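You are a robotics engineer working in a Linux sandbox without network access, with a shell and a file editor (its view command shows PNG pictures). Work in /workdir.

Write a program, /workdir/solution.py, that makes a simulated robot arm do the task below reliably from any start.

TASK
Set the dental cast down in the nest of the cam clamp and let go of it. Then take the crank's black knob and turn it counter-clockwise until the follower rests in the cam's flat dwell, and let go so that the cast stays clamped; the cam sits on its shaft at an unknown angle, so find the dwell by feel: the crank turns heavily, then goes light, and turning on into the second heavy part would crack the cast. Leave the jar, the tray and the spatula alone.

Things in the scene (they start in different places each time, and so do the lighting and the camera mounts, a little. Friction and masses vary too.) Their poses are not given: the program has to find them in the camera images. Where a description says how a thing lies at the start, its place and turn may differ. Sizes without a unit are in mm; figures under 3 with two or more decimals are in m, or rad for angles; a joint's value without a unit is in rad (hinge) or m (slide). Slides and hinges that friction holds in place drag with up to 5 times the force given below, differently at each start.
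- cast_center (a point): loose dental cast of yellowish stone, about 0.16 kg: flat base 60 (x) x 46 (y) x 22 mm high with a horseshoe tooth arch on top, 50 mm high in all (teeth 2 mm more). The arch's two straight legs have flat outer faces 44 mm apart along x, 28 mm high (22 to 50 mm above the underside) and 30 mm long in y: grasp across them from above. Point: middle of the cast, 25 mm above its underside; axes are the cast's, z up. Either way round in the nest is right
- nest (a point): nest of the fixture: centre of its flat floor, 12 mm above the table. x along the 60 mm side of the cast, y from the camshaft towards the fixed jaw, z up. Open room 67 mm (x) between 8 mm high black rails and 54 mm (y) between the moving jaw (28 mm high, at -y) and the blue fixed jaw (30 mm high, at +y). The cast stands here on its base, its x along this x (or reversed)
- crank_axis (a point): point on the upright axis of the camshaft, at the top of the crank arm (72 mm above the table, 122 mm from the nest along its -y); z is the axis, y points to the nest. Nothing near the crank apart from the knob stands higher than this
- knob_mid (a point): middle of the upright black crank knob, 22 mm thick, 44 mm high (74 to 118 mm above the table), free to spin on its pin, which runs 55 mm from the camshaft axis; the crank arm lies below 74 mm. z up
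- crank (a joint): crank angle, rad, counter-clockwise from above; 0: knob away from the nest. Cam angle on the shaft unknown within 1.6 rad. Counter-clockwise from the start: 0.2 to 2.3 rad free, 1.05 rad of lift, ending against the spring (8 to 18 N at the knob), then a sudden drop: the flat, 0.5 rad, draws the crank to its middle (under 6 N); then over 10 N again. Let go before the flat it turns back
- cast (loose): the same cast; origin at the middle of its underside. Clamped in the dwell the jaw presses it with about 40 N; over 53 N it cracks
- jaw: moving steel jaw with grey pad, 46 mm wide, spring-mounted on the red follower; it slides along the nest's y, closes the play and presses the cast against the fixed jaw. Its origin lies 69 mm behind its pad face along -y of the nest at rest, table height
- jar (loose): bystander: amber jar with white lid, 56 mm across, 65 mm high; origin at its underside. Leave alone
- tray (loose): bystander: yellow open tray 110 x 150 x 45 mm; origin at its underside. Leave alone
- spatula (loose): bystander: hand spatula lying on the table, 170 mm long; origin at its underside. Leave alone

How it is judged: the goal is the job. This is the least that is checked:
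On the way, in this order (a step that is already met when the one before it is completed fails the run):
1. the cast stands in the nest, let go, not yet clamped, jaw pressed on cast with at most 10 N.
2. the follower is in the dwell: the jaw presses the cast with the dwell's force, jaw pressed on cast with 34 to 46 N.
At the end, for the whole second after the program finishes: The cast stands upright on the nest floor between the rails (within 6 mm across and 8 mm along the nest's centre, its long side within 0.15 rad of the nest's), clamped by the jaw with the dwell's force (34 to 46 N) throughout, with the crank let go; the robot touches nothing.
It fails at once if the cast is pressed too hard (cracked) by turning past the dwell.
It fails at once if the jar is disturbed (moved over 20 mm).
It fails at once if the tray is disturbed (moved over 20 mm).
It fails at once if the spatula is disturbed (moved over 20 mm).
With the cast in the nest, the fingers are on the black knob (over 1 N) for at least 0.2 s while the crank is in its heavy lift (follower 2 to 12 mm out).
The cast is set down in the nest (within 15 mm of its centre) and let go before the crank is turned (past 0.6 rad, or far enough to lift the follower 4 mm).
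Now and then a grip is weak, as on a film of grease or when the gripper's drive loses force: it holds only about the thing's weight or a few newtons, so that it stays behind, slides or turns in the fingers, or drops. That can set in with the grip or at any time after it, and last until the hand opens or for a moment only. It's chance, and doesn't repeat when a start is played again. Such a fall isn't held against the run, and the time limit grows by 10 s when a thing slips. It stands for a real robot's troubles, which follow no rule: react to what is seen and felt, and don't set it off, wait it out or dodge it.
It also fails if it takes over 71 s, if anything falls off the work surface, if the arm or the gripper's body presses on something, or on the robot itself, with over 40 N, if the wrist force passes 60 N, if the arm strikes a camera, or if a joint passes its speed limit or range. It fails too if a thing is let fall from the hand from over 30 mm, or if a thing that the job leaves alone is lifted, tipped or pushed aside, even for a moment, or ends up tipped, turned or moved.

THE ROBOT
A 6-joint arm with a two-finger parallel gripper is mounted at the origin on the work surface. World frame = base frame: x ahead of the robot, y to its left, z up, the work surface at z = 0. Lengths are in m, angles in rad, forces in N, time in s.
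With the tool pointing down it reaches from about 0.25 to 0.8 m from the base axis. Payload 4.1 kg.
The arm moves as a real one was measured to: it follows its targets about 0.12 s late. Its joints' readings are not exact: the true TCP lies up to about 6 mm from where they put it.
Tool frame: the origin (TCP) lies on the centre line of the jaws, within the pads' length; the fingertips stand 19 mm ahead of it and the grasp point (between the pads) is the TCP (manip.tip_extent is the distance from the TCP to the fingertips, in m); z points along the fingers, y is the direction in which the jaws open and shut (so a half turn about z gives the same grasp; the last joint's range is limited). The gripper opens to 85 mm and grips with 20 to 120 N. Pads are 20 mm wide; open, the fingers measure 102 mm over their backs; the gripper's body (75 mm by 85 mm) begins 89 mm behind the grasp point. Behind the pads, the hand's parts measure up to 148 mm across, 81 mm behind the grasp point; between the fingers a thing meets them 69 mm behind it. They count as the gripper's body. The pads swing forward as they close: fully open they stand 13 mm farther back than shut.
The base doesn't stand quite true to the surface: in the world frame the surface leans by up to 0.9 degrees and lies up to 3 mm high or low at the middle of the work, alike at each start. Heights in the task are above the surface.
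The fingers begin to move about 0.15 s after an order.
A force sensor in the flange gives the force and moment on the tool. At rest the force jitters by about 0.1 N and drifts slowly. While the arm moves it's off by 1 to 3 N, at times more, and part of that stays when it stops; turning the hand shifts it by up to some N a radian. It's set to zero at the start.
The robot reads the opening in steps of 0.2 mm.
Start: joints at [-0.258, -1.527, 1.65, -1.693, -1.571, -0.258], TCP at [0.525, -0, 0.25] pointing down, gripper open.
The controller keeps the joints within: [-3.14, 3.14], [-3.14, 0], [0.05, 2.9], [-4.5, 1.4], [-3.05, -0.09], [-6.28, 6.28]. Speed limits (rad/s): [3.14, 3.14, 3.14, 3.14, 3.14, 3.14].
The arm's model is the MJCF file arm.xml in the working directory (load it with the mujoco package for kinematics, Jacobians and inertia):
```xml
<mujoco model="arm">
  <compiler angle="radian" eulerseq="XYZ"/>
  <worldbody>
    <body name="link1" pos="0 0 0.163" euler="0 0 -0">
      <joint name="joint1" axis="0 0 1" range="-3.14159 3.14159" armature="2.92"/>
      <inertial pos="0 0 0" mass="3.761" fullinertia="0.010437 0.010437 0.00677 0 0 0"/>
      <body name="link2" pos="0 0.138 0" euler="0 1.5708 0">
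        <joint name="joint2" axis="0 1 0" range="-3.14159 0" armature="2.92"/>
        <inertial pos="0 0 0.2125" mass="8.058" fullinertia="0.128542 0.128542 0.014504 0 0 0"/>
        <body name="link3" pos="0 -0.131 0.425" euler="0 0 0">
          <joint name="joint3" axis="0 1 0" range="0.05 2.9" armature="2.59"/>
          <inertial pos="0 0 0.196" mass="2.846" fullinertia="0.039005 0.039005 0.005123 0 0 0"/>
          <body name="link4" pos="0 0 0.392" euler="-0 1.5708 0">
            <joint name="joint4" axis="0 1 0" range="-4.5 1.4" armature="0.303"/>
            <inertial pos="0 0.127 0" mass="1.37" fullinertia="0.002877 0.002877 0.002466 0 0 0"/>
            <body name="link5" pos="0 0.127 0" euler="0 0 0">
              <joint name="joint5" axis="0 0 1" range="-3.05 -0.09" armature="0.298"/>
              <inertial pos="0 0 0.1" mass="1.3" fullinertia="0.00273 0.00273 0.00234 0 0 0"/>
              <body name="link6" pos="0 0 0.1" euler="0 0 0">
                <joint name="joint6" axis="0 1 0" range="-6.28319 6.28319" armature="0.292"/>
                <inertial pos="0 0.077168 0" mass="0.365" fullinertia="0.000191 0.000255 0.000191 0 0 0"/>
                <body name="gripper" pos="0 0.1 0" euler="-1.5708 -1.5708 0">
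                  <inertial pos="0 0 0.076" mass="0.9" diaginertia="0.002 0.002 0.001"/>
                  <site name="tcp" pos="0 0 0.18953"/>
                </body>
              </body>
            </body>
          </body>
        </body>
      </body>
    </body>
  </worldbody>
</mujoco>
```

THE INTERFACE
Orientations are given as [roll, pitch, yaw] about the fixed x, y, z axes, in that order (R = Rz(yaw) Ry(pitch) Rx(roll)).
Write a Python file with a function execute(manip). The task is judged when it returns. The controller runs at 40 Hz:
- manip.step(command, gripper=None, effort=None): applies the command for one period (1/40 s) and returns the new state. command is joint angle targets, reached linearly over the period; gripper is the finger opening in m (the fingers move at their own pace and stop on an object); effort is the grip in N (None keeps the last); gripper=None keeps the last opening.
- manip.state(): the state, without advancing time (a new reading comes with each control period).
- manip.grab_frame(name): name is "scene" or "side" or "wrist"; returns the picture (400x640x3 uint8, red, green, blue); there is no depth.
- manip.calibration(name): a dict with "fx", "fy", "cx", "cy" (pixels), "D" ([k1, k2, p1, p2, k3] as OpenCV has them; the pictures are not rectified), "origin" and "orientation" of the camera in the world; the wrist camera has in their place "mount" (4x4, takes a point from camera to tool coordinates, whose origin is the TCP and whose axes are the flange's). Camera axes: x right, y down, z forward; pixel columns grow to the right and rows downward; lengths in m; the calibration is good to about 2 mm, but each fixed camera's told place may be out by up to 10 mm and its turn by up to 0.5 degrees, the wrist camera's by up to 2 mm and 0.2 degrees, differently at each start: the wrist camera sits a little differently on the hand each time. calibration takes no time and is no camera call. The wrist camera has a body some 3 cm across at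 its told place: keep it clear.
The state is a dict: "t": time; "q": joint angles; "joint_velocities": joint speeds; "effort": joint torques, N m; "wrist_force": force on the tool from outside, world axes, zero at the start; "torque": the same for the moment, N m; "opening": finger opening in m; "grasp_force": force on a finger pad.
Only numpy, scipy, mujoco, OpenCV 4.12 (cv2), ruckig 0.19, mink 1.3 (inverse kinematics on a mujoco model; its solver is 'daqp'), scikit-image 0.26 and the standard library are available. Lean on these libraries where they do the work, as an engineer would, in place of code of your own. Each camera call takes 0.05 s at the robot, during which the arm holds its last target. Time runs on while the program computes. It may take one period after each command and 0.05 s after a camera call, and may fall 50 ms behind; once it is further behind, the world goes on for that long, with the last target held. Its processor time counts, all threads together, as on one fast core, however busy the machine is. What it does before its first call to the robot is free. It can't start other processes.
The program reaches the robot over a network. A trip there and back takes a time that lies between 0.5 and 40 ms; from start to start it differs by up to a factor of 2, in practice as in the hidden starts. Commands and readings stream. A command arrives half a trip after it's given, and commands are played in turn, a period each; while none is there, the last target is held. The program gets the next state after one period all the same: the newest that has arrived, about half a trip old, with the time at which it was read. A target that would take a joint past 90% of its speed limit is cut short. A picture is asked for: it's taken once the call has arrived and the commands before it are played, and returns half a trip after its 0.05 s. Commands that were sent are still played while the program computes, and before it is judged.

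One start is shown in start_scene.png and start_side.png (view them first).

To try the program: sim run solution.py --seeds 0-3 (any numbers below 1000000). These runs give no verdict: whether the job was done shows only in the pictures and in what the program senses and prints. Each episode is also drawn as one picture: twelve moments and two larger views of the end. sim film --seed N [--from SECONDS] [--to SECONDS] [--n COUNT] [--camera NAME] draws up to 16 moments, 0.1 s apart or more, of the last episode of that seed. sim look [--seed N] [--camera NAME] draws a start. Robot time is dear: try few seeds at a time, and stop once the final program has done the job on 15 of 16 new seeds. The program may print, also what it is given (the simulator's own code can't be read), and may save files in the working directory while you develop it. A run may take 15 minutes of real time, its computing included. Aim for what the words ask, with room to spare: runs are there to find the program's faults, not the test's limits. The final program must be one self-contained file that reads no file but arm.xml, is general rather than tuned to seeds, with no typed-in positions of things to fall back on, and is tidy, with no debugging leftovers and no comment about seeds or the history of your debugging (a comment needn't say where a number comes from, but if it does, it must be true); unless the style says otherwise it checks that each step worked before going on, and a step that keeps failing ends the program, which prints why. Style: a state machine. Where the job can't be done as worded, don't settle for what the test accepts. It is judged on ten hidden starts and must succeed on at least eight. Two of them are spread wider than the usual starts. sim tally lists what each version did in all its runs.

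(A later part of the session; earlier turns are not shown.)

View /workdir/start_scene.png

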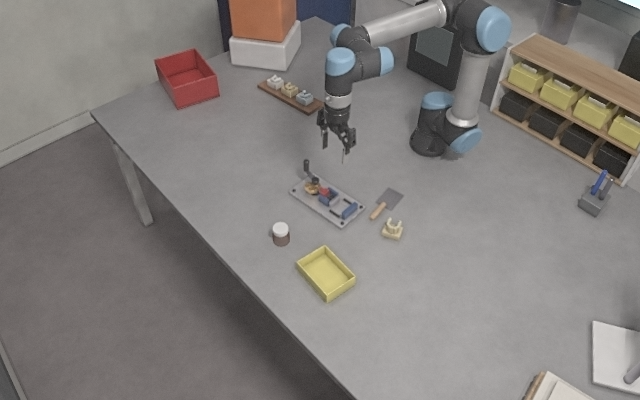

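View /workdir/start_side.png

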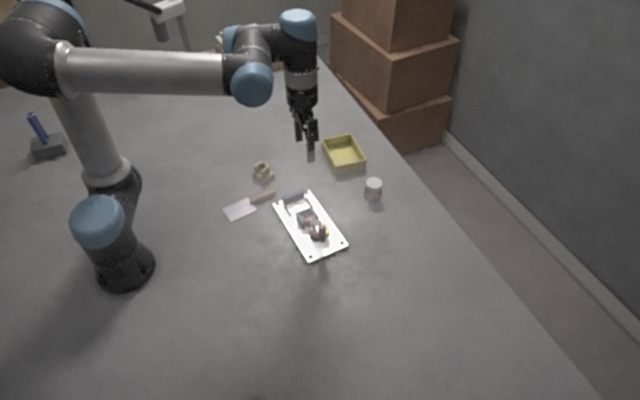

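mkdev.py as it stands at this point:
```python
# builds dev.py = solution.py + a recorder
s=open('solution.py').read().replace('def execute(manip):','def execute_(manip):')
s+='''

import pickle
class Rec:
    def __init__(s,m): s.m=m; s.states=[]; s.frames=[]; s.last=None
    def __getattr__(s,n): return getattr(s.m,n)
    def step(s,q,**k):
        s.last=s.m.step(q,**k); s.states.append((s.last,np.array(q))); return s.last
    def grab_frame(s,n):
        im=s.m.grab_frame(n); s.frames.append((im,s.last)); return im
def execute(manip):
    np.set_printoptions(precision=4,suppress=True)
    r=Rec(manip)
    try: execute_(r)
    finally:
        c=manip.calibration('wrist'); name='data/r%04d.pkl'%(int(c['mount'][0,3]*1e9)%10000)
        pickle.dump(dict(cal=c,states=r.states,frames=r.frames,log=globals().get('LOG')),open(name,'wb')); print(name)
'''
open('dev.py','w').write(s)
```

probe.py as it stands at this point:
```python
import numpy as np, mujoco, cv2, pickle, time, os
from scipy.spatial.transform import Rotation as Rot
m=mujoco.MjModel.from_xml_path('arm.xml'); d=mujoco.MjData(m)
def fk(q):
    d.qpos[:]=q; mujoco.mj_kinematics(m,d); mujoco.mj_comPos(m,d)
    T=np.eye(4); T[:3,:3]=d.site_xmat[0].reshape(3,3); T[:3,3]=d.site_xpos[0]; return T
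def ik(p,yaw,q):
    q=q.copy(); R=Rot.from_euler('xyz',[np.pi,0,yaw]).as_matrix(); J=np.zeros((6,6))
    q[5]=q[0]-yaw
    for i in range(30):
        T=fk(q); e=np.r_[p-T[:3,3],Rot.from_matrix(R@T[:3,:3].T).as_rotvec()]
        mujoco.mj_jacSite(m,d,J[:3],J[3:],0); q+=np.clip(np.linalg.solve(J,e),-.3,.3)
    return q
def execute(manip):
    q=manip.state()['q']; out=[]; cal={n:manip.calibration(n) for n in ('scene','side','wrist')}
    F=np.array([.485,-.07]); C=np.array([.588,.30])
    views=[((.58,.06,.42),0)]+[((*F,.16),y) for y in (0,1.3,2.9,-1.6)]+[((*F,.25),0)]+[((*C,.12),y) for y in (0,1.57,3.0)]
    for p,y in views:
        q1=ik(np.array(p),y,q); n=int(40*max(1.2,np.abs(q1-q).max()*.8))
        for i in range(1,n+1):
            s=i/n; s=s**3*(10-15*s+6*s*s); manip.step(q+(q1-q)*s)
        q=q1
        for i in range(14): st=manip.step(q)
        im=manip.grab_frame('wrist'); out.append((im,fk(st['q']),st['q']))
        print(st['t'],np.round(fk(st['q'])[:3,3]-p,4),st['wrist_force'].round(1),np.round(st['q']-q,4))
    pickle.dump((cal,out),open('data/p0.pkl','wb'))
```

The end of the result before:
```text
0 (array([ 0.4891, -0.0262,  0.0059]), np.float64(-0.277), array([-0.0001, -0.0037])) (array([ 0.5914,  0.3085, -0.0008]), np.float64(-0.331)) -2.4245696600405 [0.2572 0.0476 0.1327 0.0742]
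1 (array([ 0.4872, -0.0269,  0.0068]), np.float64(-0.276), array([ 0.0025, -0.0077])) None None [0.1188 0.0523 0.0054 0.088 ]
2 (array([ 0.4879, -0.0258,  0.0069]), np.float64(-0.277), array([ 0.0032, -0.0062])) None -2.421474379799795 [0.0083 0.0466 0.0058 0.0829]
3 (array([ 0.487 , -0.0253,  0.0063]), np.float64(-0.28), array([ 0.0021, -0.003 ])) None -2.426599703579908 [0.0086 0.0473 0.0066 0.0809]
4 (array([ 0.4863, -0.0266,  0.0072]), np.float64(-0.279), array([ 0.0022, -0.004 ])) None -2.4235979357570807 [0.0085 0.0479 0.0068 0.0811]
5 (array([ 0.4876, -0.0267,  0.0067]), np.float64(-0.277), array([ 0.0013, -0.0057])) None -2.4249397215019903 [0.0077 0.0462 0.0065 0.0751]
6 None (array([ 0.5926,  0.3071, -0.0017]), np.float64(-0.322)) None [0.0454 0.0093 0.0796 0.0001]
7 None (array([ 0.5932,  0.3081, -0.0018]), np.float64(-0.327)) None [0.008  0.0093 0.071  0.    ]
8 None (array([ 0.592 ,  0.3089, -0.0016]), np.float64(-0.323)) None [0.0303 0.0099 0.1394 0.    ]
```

```bash
cd /workdir; python mkdev.py; sim run dev.py --seeds 0
```

```text
seed 0: ran (50.43 s, 0.42 s of it while the program computed)
  peaks (forces smoothed over 0.04 s; joint_speed as a share of its limit): {'wrist_N': 55.45, 'joint_speed': 0.48}
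  printed:
      0.0 s  survey
      1.2 s  measure_fixture
    0.9447236180904522 [ 0.4863 -0.0263  0.0073] [-0.0031 -0.0042  1.    ] -0.27965486178099513
      3.3 s  measure_cast
    [ 0.5921  0.3093 -0.004 ] -0.32232259939344116
      5.2 s  grip_cast
    0.9880952380952381 [ 0.5913  0.3077 -0.0026] -0.326467016872091
      8.1 s  carry
    held 0.9538461538461539 [-0.0026  0.0017  0.0461] 0.053059370991880433
     11.1 s  set_down
    touch True -0.0002684146377298774
     14.7 s  check_seat
    seat 0.8103448275862069 [0.0004 0.0046 0.001 ] 0.12033408867532029 0.002211354457392307
     16.3 s    the cast does not stand in the nest
     16.3 s  measure_cast
    [ 0.4902 -0.0221 -0.0046] -0.27740388188460097
     17.1 s  grip_cast
    0.5882352941176471 [ 0.4904 -0.0221 -0.0035] -0.27793047069557836
     19.9 s  carry
    held 0.9558823529411765 [0.003  0.0017 0.0394] 0.044818939663586896
     21.6 s  set_down
    touch True -0.001141691966144275
     25.6 s  check_seat
    seat 0.8 [0.0008 0.0047 0.0008] 0.12379905440024665 0.00215470939720446
     27.2 s    the cast does not stand in the nest
     27.2 s  measure_cast
    [ 0.489  -0.0227 -0.0025] -0.2897885111479416
     28.1 s  grip_cast
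    0.5783132530120482 [ 0.4901 -0.0223 -0.0024] -0.2870288814175803
     30.9 s  carry
    held 0.9565217391304348 [0.0024 0.0014 0.0427] 0.05258274807296096
     32.6 s  set_down
    touch True -0.0010018692053365714
     36.4 s  check_seat
    seat 0.8833333333333333 [0.0006 0.0047 0.001 ] 0.1358874683767917 0.0029102852950895954
     38.0 s    the cast does not stand in the nest
     38.0 s  measure_cast
    [ 0.4897 -0.0225 -0.004 ] -0.27495875881330434
     38.9 s  grip_cast
    0.6785714285714286 [ 0.4901 -0.0224 -0.0034] -0.2895006159866174
     41.6 s  carry
    held 0.9552238805970149 [0.0026 0.0016 0.0398] 0.04420305062773065
     43.4 s  set_down
    touch True -0.0016338108992051464
     47.4 s  check_seat
    seat 0.85 [0.0006 0.0046 0.0004] 0.12647710987109495 -0.004483039794981905
     49.0 s  giving up: the cast does not stand in the nest
    data/r8522.pkl
seed 0 drawn, picture: /workdir/pics/film_3_0.png
1 run
```

```bash
cd /workdir; cat > show.py <<'E'
import sys,pickle,cv2,numpy as np
d=pickle.load(open(f'data/r{sys.argv[1]}.pkl','rb')); idx=[int(a) for a in sys.argv[2:]] or range(len(d['frames']))
ims=[]
for i in idx:
    im=d['frames'][i][0][...,::-1].copy(); cv2.putText(im,f"{i} t={d['frames'][i][1]['t']:.1f}",(5,20),0,.6,(0,255,0),2); ims.append(im)
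while len(ims)%3: ims.append(ims[0]*0)
cv2.imwrite('m.png',np.vstack([np.hstack(ims[i:i+3]) for i in range(0,len(ims),3)]))
E
cat > tr.py <<'E'
import sys,pickle,numpy as np
from probe import fk
np.set_printoptions(precision=1,suppress=True,linewidth=150)
d=pickle.load(open(f'data/r{sys.argv[1]}.pkl','rb')); a,b,k=float(sys.argv[2]),float(sys.argv[3]),int(sys.argv[4])
for s,q in d['states'][::k]:
    if a<=s['t']<=b: print(f"{s['t']:.2f}",fk(s['q'])[:3,3]*1e3,f"{fk(q)[2,3]*1e3:.1f}",s['wrist_force'],f"{s['opening']*1e3:.1f} {s['grasp_force']:.1f}")
E
python show.py 8522 3 4 5 6 7 8; python tr.py 8522 7 8.6 3; python tr.py 8522 13 14.9 1;  python -c "
import pickle,numpy as np
d=pickle.load(open('data/r8522.pkl','rb'))
print([(round(s['t'],2),round(s['wrist_force'][2])) for s,q in d['states'] if abs(s['wrist_force'][2])>12])"
```

View /workdir/m.png

```text
7.02 [591.1 306.6  68. ] 60.9 [  6.1 -13.7  -0.2] 64.1 0.0
7.09 [591.  306.4  64.3] 57.2 [  5.5 -12.8   0.5] 64.1 0.0
7.17 [590.9 306.2  60.5] 53.4 [  6.5 -12.8   1.2] 64.1 0.0
7.24 [590.8 306.   56.8] 49.7 [  7.1 -13.1  -0.9] 64.1 0.0
7.32 [590.7 305.8  53. ] 46.0 [  6.4 -13.9   0.1] 64.1 0.0
7.39 [590.6 305.7  49.3] 43.6 [  6.3 -13.3   0.8] 64.1 0.0
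7.47 [590.5 305.5  45.9] 43.3 [  6.6 -13.6  -0.6] 64.1 0.0
7.54 [590.4 305.4  44. ] 43.3 [  6.8 -12.4  -0.1] 64.1 0.0
7.62 [590.4 305.4  43.5] 43.3 [  6.8 -12.8   0.1] 64.1 0.0
7.69 [590.4 305.4  43.4] 43.3 [  7.2 -12.6  -0. ] 64.1 0.0
7.77 [590.4 305.4  43.3] 43.3 [  7.  -12.9  -0.1] 64.1 0.0
7.84 [590.5 305.4  43.3] 43.3 [  7.  -12.8  -0.1] 59.2 0.0
7.92 [590.4 305.4  43.3] 43.3 [  6.9 -12.4  -0.2] 48.1 0.0
7.99 [590.8 305.5  43.9] 43.3 [  6.3 -13.5   3.8] 41.6 44.0
8.07 [590.8 305.5  43.9] 43.3 [  6.4 -13.3   5.3] 41.6 44.1
8.14 [590.8 305.5  43.9] 43.9 [  6.5 -13.3   5.5] 41.6 44.1
8.22 [590.7 305.5  43.9] 47.8 [  6.8 -13.1   1.4] 41.6 43.8
8.29 [590.2 305.3  44.8] 57.2 [  6.2 -13.6  -2.7] 41.6 43.5
8.37 [590.1 305.2  49.7] 70.9 [  6.1 -14.5  -4.1] 41.6 43.5
8.44 [590.1 305.2  59.4] 85.8 [  5.5 -13.8  -3.3] 41.6 43.5
8.52 [590.3 305.3  72.7] 100.3 [  5.3 -13.7  -2.7] 41.6 43.5
8.59 [590.4 305.4  87.2] 111.5 [  6.2 -13.6  -3.1] 41.6 43.5
13.00 [487.  -29.2  58.6] 58.4 [  6.8 -13.6  -1.7] 41.6 43.5
13.03 [487.1 -29.2  58.5] 58.4 [  6.7 -13.9  -1.7] 41.6 43.5
13.05 [487.1 -29.2  58.4] 58.4 [  6.8 -13.6  -1.5] 41.6 43.5
13.07 [487.1 -29.2  58.4] 58.4 [  7.  -13.4  -1.7] 41.6 43.5
13.10 [487.1 -29.2  58.3] 58.3 [  6.9 -13.3  -1.7] 41.6 43.5
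13.12 [487.1 -29.2  58.3] 58.1 [  6.8 -13.4  -1.3] 41.6 43.5
13.15 [487.1 -29.2  58.3] 58.0 [  7.1 -13.5  -1.4] 41.6 43.5
13.18 [487.1 -29.2  58.3] 57.8 [  6.7 -13.3  -1.4] 41.6 43.5
13.20 [487.1 -29.2  58.2] 57.7 [  6.8 -13.3  -1. ] 41.6 43.5
13.22 [487.1 -29.2  58.1] 57.5 [  6.5 -13.8  -1.3] 41.6 43.5
13.25 [487.1 -29.2  58. ] 57.4 [  6.5 -13.5  -1.4] 41.6 43.5
13.28 [487.1 -29.2  57.9] 57.2 [  6.5 -13.8  -2. ] 41.6 43.5
13.30 [487.1 -29.2  57.8] 57.1 [  6.5 -14.1  -2.1] 41.6 43.5
13.32 [487.1 -29.2  57.6] 56.9 [  6.  -14.   -1.6] 41.6 43.5
13.35 [487.1 -29.2  57.5] 56.8 [  6.1 -13.7  -1.2] 41.6 43.5
13.38 [487.1 -29.2  57.3] 56.6 [  6.2 -13.4  -1.6] 41.6 43.5
13.40 [487.1 -29.2  57.2] 56.5 [  5.6 -13.4  -1.4] 41.6 43.5
13.43 [487.1 -29.2  57. ] 56.3 [  5.7 -13.   -1.3] 41.6 43.5
13.45 [487.1 -29.2  56.9] 56.2 [  5.3 -12.8  -1.1] 41.6 43.5
13.47 [487.1 -29.2  56.7] 56.0 [  5.4 -13.2  -1.5] 41.6 43.5
13.50 [487.1 -29.2  56.6] 55.9 [  5.6 -12.9  -1.4] 41.6 43.5
13.53 [487.1 -29.2  56.4] 55.7 [  5.7 -12.9  -1.2] 41.6 43.5
13.55 [487.1 -29.2  56.3] 55.6 [  5.7 -12.7  -1.6] 41.6 43.5
13.57 [487.1 -29.2  56.2] 55.4 [  6.  -13.3  -1.7] 41.6 43.5
13.60 [487.1 -29.2  56. ] 55.3 [  5.9 -13.3  -1.4] 41.6 43.5
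13.62 [487.1 -29.2  55.8] 55.1 [  6.1 -13.6  -1.8] 41.6 43.5
13.65 [487.1 -29.2  55.7] 55.0 [  6.  -13.4  -2. ] 41.6 43.5
13.68 [487.1 -29.2  55.5] 54.8 [  6.1 -13.3  -1.6] 41.6 43.5
13.70 [487.1 -29.2  55.4] 54.7 [  6.3 -13.5  -1.7] 41.6 43.5
13.72 [487.1 -29.2  55.2] 54.5 [  6.  -13.5  -1.8] 41.6 43.5
13.75 [487.1 -29.2  55.1] 54.4 [  6.5 -13.3  -1.7] 41.6 43.5
13.78 [487.1 -29.2  54.9] 54.2 [  6.5 -13.3  -1.6] 41.6 43.5
13.80 [487.1 -29.2  54.8] 54.1 [  6.4 -13.4  -1.5] 41.6 43.5
13.82 [487.1 -29.2  54.7] 53.9 [  6.4 -13.2  -1.7] 41.6 43.5
13.85 [487.1 -29.2  54.5] 53.8 [  6.3 -13.   -1.3] 41.6 43.5
13.88 [487.1 -29.2  54.3] 53.6 [  6.1 -12.7  -1.2] 41.6 43.5
13.90 [487.1 -29.2  54.2] 53.5 [  5.9 -12.7  -1.2] 41.6 43.5
13.93 [487.1 -29.2  54. ] 53.3 [  6.1 -13.2  -1.1] 41.6 43.5
13.95 [487.1 -29.2  53.9] 53.2 [  5.3 -12.8  -1.3] 41.6 43.5
13.97 [487.1 -29.2  53.8] 53.0 [  5.3 -12.8  -0.8] 41.6 43.5
14.00 [487.1 -29.2  53.6] 52.9 [  6.2 -12.5  -1.2] 41.6 43.5
14.03 [487.1 -29.2  53.4] 52.7 [  6.  -12.8  -1.6] 41.6 43.5
14.05 [487.1 -29.2  53.3] 52.6 [  5.6 -12.4  -1. ] 41.6 43.6
14.07 [487.2 -29.2  53.2] 52.4 [  5.2 -12.8   2.6] 41.6 43.9
14.10 [487.3 -29.2  53.1] 53.2 [  4.6 -12.5   5.1] 41.6 44.1
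14.12 [487.4 -29.3  53.1] 53.2 [  4.2 -12.3   7.1] 41.6 44.3
14.15 [487.4 -29.3  53.1] 53.2 [  4.1 -11.9   8.4] 41.6 44.4
14.18 [487.4 -29.3  53.1] 53.2 [  5.4 -12.5   4.1] 41.6 44.0
14.20 [487.4 -29.3  53.2] 53.2 [  6.8 -12.7   1.3] 41.6 43.8
14.22 [487.4 -29.3  53.2] 53.2 [  6.4 -12.4   0.8] 41.6 43.8
14.25 [487.3 -29.3  53.2] 53.2 [  6.3 -12.8   0.7] 41.6 43.8
14.28 [487.3 -29.2  53.2] 53.2 [  6.3 -12.9   0.4] 41.6 43.7
14.30 [487.3 -29.2  53.2] 53.2 [  6.4 -12.7   0.3] 41.6 43.7
14.32 [487.2 -29.2  53.2] 53.2 [  6.5 -12.8   0. ] 41.6 43.7
14.35 [487.2 -29.2  53.2] 53.2 [  6.3 -13.    0.3] 41.6 43.7
14.38 [487.2 -29.2  53.2] 53.2 [  6.2 -12.9   0.3] 41.6 43.7
14.40 [487.2 -29.2  53.2] 53.2 [  6.5 -13.   -0. ] 41.6 43.7
14.43 [487.2 -29.2  53.2] 53.2 [  6.4 -13.   -0. ] 41.6 43.7
14.45 [487.2 -29.2  53.2] 53.2 [  5.6 -13.   -1.5] 43.0 19.9
14.47 [487.1 -29.2  53.1] 53.2 [  6.  -13.1   0.3] 46.3 0.0
14.50 [487.1 -29.2  53.2] 53.2 [  5.9 -12.7   0.4] 50.0 0.0
14.53 [487.1 -29.2  53.2] 53.2 [  5.8 -13.    0.6] 53.6 0.0
14.55 [487.2 -29.2  53.2] 53.2 [  5.8 -13.    0.5] 57.4 0.0
14.57 [487.2 -29.2  53.2] 53.2 [  6.  -13.1   0.5] 61.2 0.0
14.60 [487.2 -29.2  53.2] 53.2 [  6.  -12.8   0.4] 63.5 0.0
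14.62 [487.2 -29.2  53.2] 53.2 [  6.  -13.3  -0. ] 63.9 0.0
14.65 [487.2 -29.2  53.2] 53.2 [  5.9 -13.2   0.1] 63.9 0.0
14.68 [487.2 -29.2  53.2] 53.2 [  6.  -13.1   0. ] 64.1 0.0
14.70 [487.2 -29.2  53.2] 53.2 [  6.  -13.3   0.4] 64.1 0.0
14.72 [487.2 -29.2  53.2] 53.2 [  5.9 -13.1   0.1] 64.1 0.0
14.75 [487.2 -29.2  53.2] 53.2 [  5.8 -13.2   0.2] 64.1 0.0
14.78 [487.2 -29.2  53.2] 53.4 [  6.1 -13.1  -0. ] 64.1 0.0
14.80 [487.2 -29.2  53.2] 53.8 [  5.8 -13.2   0. ] 64.1 0.0
14.82 [487.2 -29.2  53.2] 54.5 [  6.  -13.    0.2] 64.1 0.0
14.85 [487.2 -29.2  53.2] 55.8 [  5.9 -13.3   0.1] 64.1 0.0
14.88 [487.1 -29.2  53.3] 57.7 [  6.1 -13.3  -0.3] 64.1 0.0
14.90 [487.1 -29.2  53.6] 60.2 [  5.9 -13.4  -0.4] 64.1 0.0
[(19.73, 27), (19.75, 48), (19.77, 29), (19.8, 55), (19.82, 53), (19.85, 47), (19.88, 48), (19.9, 48), (19.93, 48), (19.95, 48), (19.98, 48), (20.0, 48), (20.02, 47), (20.05, 45), (20.07, 39), (20.1, 28), (30.68, 20), (30.71, 40), (30.73, 39), (30.76, 26), (30.78, 29), (30.81, 31), (30.83, 30), (30.86, 30), (30.88, 31), (30.91, 30), (30.93, 30), (30.96, 30), (30.98, 28), (31.01, 21), (41.44, 25), (41.47, 43), (41.49, 77), (41.52, 48), (41.54, 47), (41.57, 46), (41.59, 46), (41.62, 46), (41.64, 46), (41.67, 46), (41.69, 46), (41.72, 46), (41.74, 45), (41.77, 43), (41.79, 37), (41.82, 25)]
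```

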